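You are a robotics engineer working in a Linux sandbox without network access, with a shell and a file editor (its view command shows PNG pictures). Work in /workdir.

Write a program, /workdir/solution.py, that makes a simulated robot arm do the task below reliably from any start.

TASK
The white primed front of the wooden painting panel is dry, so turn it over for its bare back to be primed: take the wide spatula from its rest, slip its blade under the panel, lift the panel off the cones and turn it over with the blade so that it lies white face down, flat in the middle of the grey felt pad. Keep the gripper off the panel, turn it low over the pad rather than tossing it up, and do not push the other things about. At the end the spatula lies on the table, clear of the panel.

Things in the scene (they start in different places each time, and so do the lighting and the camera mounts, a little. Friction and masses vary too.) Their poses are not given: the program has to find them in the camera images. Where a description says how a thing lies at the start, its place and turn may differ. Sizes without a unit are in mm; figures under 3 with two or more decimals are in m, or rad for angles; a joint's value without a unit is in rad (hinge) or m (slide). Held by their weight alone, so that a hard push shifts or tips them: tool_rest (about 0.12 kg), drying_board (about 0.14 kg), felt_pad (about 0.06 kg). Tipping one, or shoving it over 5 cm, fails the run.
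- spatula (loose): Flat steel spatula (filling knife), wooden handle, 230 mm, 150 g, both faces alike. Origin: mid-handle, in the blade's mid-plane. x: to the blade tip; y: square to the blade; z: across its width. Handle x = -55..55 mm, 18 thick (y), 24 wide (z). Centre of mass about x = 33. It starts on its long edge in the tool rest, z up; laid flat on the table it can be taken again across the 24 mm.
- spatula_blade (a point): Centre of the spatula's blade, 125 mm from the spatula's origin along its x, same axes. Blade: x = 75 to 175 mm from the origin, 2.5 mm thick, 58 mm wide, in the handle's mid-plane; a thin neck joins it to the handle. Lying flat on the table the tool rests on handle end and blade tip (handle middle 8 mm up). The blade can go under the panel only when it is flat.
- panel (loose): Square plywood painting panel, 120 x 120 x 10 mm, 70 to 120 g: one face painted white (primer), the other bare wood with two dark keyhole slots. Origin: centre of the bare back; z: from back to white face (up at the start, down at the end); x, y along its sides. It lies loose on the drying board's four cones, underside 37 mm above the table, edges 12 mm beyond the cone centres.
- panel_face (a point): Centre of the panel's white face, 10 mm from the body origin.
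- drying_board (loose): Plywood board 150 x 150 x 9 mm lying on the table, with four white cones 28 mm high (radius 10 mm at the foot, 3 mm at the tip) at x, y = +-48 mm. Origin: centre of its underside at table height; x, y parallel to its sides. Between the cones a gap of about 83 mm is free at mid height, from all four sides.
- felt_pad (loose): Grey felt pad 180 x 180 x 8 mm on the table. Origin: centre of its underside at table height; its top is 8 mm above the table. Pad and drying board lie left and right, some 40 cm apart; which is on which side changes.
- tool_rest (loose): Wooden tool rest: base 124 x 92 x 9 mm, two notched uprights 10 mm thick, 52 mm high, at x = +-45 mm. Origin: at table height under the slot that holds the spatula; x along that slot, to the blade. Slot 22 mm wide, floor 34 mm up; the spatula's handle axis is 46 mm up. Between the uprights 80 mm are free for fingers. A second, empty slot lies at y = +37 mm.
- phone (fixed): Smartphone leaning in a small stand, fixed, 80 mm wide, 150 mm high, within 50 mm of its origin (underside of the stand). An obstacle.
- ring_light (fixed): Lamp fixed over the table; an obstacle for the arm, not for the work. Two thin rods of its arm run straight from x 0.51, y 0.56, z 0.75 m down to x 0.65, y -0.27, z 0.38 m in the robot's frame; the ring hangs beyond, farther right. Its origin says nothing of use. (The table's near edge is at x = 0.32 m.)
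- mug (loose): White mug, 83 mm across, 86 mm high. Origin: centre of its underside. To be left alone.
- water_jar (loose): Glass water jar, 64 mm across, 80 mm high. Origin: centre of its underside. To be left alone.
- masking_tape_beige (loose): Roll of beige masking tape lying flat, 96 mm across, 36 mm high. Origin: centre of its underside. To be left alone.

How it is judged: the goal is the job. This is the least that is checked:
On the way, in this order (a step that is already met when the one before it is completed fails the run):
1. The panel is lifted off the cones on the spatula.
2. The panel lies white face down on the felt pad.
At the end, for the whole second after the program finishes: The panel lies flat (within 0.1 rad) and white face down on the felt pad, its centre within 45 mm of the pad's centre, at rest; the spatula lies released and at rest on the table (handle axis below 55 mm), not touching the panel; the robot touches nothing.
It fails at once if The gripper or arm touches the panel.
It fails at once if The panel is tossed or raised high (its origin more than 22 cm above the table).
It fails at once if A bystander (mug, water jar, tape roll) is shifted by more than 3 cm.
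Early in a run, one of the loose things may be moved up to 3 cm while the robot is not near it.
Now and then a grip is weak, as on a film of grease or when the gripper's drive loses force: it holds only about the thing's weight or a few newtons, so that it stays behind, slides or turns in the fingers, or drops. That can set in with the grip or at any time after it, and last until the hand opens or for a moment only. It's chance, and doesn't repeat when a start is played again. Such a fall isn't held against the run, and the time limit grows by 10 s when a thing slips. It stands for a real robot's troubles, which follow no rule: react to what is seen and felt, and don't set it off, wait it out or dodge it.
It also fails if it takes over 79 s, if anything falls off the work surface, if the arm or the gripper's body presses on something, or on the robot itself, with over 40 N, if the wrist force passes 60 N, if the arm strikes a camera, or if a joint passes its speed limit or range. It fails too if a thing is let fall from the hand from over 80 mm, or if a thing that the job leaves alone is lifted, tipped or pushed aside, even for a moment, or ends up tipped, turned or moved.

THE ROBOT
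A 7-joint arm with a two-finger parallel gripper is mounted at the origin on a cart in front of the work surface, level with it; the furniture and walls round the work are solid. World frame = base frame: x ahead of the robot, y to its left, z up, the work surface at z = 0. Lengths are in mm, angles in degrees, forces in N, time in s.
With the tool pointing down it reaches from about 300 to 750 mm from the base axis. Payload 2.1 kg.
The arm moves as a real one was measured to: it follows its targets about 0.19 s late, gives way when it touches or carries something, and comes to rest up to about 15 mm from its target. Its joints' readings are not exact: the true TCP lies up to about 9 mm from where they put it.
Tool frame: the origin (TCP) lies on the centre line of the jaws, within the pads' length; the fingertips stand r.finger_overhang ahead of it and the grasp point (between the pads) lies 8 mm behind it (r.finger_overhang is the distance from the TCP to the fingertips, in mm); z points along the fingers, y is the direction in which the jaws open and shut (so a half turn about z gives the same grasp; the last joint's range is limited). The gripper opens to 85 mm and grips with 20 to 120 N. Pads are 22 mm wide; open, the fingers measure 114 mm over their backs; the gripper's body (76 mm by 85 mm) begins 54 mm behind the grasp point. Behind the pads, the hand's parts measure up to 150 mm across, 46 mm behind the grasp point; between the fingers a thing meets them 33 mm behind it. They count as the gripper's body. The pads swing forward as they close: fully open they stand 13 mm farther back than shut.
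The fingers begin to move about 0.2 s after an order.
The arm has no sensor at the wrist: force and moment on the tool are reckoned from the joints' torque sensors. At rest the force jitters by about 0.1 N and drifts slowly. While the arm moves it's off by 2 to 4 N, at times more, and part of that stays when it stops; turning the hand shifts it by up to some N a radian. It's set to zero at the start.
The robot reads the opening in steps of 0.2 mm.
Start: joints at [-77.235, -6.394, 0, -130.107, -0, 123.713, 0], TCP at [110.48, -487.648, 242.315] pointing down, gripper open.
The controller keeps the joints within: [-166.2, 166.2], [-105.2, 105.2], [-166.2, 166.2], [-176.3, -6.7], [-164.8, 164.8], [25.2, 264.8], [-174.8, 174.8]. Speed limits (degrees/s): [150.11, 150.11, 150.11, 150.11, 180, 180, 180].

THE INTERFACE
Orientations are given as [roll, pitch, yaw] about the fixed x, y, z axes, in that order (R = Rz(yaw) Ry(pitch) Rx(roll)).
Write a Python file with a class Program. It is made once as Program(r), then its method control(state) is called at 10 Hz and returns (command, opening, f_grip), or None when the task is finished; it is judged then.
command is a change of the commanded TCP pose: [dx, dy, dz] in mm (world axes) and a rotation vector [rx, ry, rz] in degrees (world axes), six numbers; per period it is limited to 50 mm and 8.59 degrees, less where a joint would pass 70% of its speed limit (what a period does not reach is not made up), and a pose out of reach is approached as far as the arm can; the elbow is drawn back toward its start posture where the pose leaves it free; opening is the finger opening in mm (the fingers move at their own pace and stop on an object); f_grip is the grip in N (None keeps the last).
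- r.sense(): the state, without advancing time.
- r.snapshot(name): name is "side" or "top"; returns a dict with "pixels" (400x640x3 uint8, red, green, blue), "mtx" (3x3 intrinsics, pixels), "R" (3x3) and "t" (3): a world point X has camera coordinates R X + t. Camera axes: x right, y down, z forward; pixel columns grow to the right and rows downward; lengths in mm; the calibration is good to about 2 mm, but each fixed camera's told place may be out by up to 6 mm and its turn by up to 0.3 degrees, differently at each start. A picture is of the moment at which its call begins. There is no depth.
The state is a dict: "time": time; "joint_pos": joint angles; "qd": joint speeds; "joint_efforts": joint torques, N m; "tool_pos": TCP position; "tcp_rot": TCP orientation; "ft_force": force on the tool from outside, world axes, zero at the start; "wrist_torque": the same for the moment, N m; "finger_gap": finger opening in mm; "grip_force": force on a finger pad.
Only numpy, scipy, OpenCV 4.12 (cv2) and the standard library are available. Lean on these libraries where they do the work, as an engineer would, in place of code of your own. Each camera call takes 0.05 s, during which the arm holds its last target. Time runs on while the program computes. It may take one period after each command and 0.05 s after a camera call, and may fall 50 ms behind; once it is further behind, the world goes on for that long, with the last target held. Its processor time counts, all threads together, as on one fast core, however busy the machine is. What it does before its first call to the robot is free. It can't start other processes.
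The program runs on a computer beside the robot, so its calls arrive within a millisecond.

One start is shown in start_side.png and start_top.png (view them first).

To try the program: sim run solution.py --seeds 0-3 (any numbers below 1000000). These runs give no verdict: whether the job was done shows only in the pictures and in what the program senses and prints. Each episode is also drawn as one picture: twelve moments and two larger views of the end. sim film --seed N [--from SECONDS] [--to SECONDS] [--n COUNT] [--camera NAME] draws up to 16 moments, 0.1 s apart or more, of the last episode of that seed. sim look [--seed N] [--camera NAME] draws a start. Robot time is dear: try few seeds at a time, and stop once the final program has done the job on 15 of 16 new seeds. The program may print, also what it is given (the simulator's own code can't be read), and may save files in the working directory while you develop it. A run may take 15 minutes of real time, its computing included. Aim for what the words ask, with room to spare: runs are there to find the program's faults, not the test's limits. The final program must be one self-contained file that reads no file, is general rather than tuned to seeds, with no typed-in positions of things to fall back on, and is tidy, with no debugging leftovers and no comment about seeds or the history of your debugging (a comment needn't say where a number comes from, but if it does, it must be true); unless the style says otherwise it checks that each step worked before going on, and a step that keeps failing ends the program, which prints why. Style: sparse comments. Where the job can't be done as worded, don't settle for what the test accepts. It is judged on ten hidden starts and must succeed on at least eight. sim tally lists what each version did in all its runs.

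View /workdir/start_side.png

View /workdir/start_top.png

```bash
cd /workdir; ls -la; sim --help; sim run --help; sim look --help; sim film --help; nproc; python3 -c "import scipy,cv2;print(scipy.__version__,cv2.__version__)"; pip list 2>/dev/null
```

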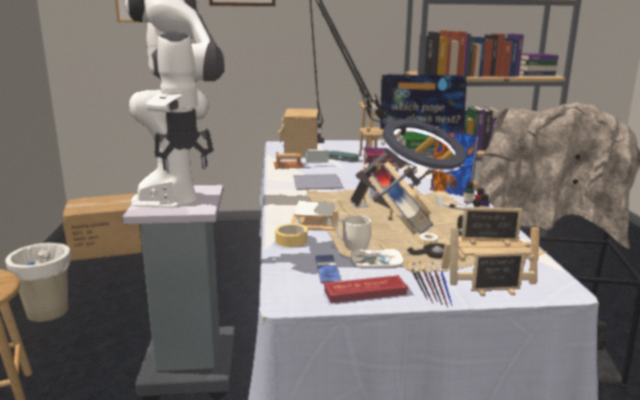

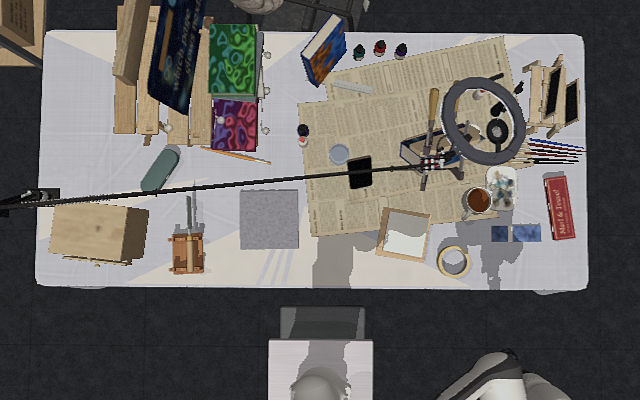

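```text
total 768
drwxr-xr-x  3 agent agent   4096 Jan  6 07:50 .
drwxr-xr-x 23 root  root    4096 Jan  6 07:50 ..
drwxr-xr-x  2 agent agent   4096 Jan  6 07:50 pics
-rw-r--r--  1 agent agent 347196 Jan  1  1970 start_side.png
-rw-r--r--  1 agent agent 422973 Jan  1  1970 start_top.png
usage: sim [-h] {run,look,film,tally} ...

positional arguments:
  {run,look,film,tally}

options:
  -h, --help            show this help message and exit
usage: sim run [-h] [--seeds SEEDS] [--film] program

positional arguments:
  program

options:
  -h, --help     show this help message and exit
  --seeds SEEDS
  --film
usage: sim look [-h] [--seed SEED] [--camera CAMERA]

options:
  -h, --help       show this help message and exit
  --seed SEED
  --camera CAMERA
usage: sim film [-h] [--seed SEED] [--from START] [--to STOP] [--n N]
                [--camera CAMERA]

options:
  -h, --help       show this help message and exit
  --seed SEED
  --from START
  --to STOP
  --n N
  --camera CAMERA
4
1.16.1 4.12.0
```

```bash
cd /workdir; mkdir -p data; cat > grab.py <<'E'
import numpy as np, pickle, time, os
class Program:
    def __init__(s,r):
        s.r=r
    def control(s,st):
        r=s.r
        d={n:r.snapshot(n) for n in('top','side')}
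        d['top2']=r.snapshot('top')
        d['st']=st
        fn='/workdir/data/g%d.pkl'%time.time_ns()
        pickle.dump(d,open(fn,'wb'))
        print(fn, r.finger_overhang,[a for a in dir(r) if a[0]!='_'])
        print(st)
        for n in('top','side'): print({k:np.round(v,3).tolist() for k,v in d[n].items() if k!='pixels'})
        return None
E
time sim run grab.py --seeds 0-1; ls pics data; sim tally
```

```text
seed 0: ran (1.45 s)
  peaks (forces smoothed over 0.04 s; joint_speed as a share of its limit): {'wrist_N': 0.05, 'joint_speed': 0.0}
  printed:
    /workdir/data/g1799221896903238597.pkl 11.0 ['PlanningError', 'finger_overhang', 'sense', 'snapshot']
    {'time': 0.0, 'joint_pos': array([-7.72349523e+01, -6.28979938e+00,  4.85192595e-04, -1.30135088e+02,
           -8.32595700e-06,  1.23721967e+02,  4.79195571e-04]), 'qd': array([-0.19985793, -0.09532696, -0.17084316, -0.032572  ,  0.09152486,
            0.30164109,  0.04418379]), 'joint_efforts': array([ -0.04728164, -26.94375863,  -0.10964582,  23.14054324,
             0.66198404,   2.46137131,   0.07935679]), 'tool_pos': array([ 110.41027155, -487.33001075,  241.19777213]), 'tcp_rot': array([ 1.79999939e+02,  1.23321242e-01, -7.72349448e+01]), 'ft_force': array([0., 0., 0.]), 'wrist_torque': array([-0.00224233, -0.00145042, -0.00337282]), 'grip_force': 0.0, 'finger_gap': 85.491}
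    {'mtx': [[547.843, 0.0, 327.769], [0.0, 547.843, 203.535], [0.0, 0.0, 1.0]], 'R': [[0.003, -1.0, 0.001], [-0.999, -0.003, -0.051], [0.051, -0.001, -0.999]], 't': [7.88, 570.434, 1672.322]}
    {'mtx': [[548.577, 0.0, 327.192], [0.0, 548.577, 189.091], [0.0, 0.0, 1.0]], 'R': [[0.991, -0.133, -0.022], [-0.063, -0.312, -0.948], [0.12, 0.941, -0.317]], 't': [-549.99, 31.906, 1924.732]}
seed 1: ran (1.45 s)
  peaks (forces smoothed over 0.04 s; joint_speed as a share of its limit): {'wrist_N': 0.05, 'joint_speed': 0.0}
  printed:
    /workdir/data/g1799221896869265739.pkl 11.0 ['PlanningError', 'finger_overhang', 'sense', 'snapshot']
    {'time': 0.0, 'joint_pos': array([-7.72346481e+01, -6.28952054e+00,  6.08825448e-05, -1.30135391e+02,
            7.76222236e-05,  1.23722772e+02, -1.22185831e-04]), 'qd': array([-0.17031036, -0.02028671,  0.21466229,  0.14222998,  0.1168887 ,
            0.14826613,  0.10207287]), 'joint_efforts': array([ -0.04015142, -26.89070296,  -0.08414002,  23.20370009,
             0.70924537,   2.48174841,   0.07852608]), 'tool_pos': array([ 110.40985447, -487.33128087,  241.19417755]), 'tcp_rot': array([-1.79999942e+02,  1.23098160e-01, -7.72345085e+01]), 'ft_force': array([0., 0., 0.]), 'wrist_torque': array([ 0.00332833, -0.00761508,  0.002253  ]), 'grip_force': 0.0, 'finger_gap': 85.491}
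    {'mtx': [[547.843, 0.0, 327.769], [0.0, 547.843, 203.535], [0.0, 0.0, 1.0]], 'R': [[-0.019, -1.0, 0.004], [-0.999, 0.019, -0.032], [0.032, -0.004, -0.999]], 't': [3.64, 538.101, 1678.391]}
    {'mtx': [[548.577, 0.0, 327.192], [0.0, 548.577, 189.091], [0.0, 0.0, 1.0]], 'R': [[0.992, -0.123, -0.011], [-0.052, -0.336, -0.941], [0.113, 0.934, -0.34]], 't': [-555.297, 2.869, 1929.301]}
2 run
data:
g1799221896869265739.pkl
g1799221896903238597.pkl

pics:
version 1, grab.py: 2 runs, on seeds 0-1; peak wrist force 0 N, highest fall 0 mm, largest shift of a thing to be left alone 0 mm
The program as it stands hasn't run.

real	0m10.482s
user	0m0.036s
sys	0m0.000s
```

```bash
cd /workdir; rm data/*; sed -i '/print(st)/d;/for n in(.top.,.side.): print/d' grab.py; sim run grab.py --seeds 0-19 > grab.log; python3 - <<'E'
import re,os,pickle,cv2,numpy as np
t=open('grab.log').read()
for s,f in re.findall(r'seed (\d+):.*?(/workdir/data/g\d+.pkl)',t,re.S): os.rename(f,f'data/s{s}.pkl')
for k in range(2):
  ims=[]
  for s in range(k*10,k*10+10):
    d=pickle.load(open(f'data/s{s}.pkl','rb'))
    im=cv2.resize(d['top']['pixels'][120:310,110:530,::-1],None,fx=2,fy=2,interpolation=cv2.INTER_CUBIC)
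    cv2.putText(im,str(s),(5,25),0,1,(0,0,255),2);ims.append(im)
  cv2.imwrite(f'm{k}.png',np.vstack([np.hstack(ims[i:i+2]) for i in range(0,10,2)]))
E
sim look --seed 0; sim look --seed 0 --camera foo; ls pics
```

View /workdir/m0.png

View /workdir/m1.png

```text
picture: /workdir/pics/look_1.png
look_1.png
refused: cameras: side, top
```

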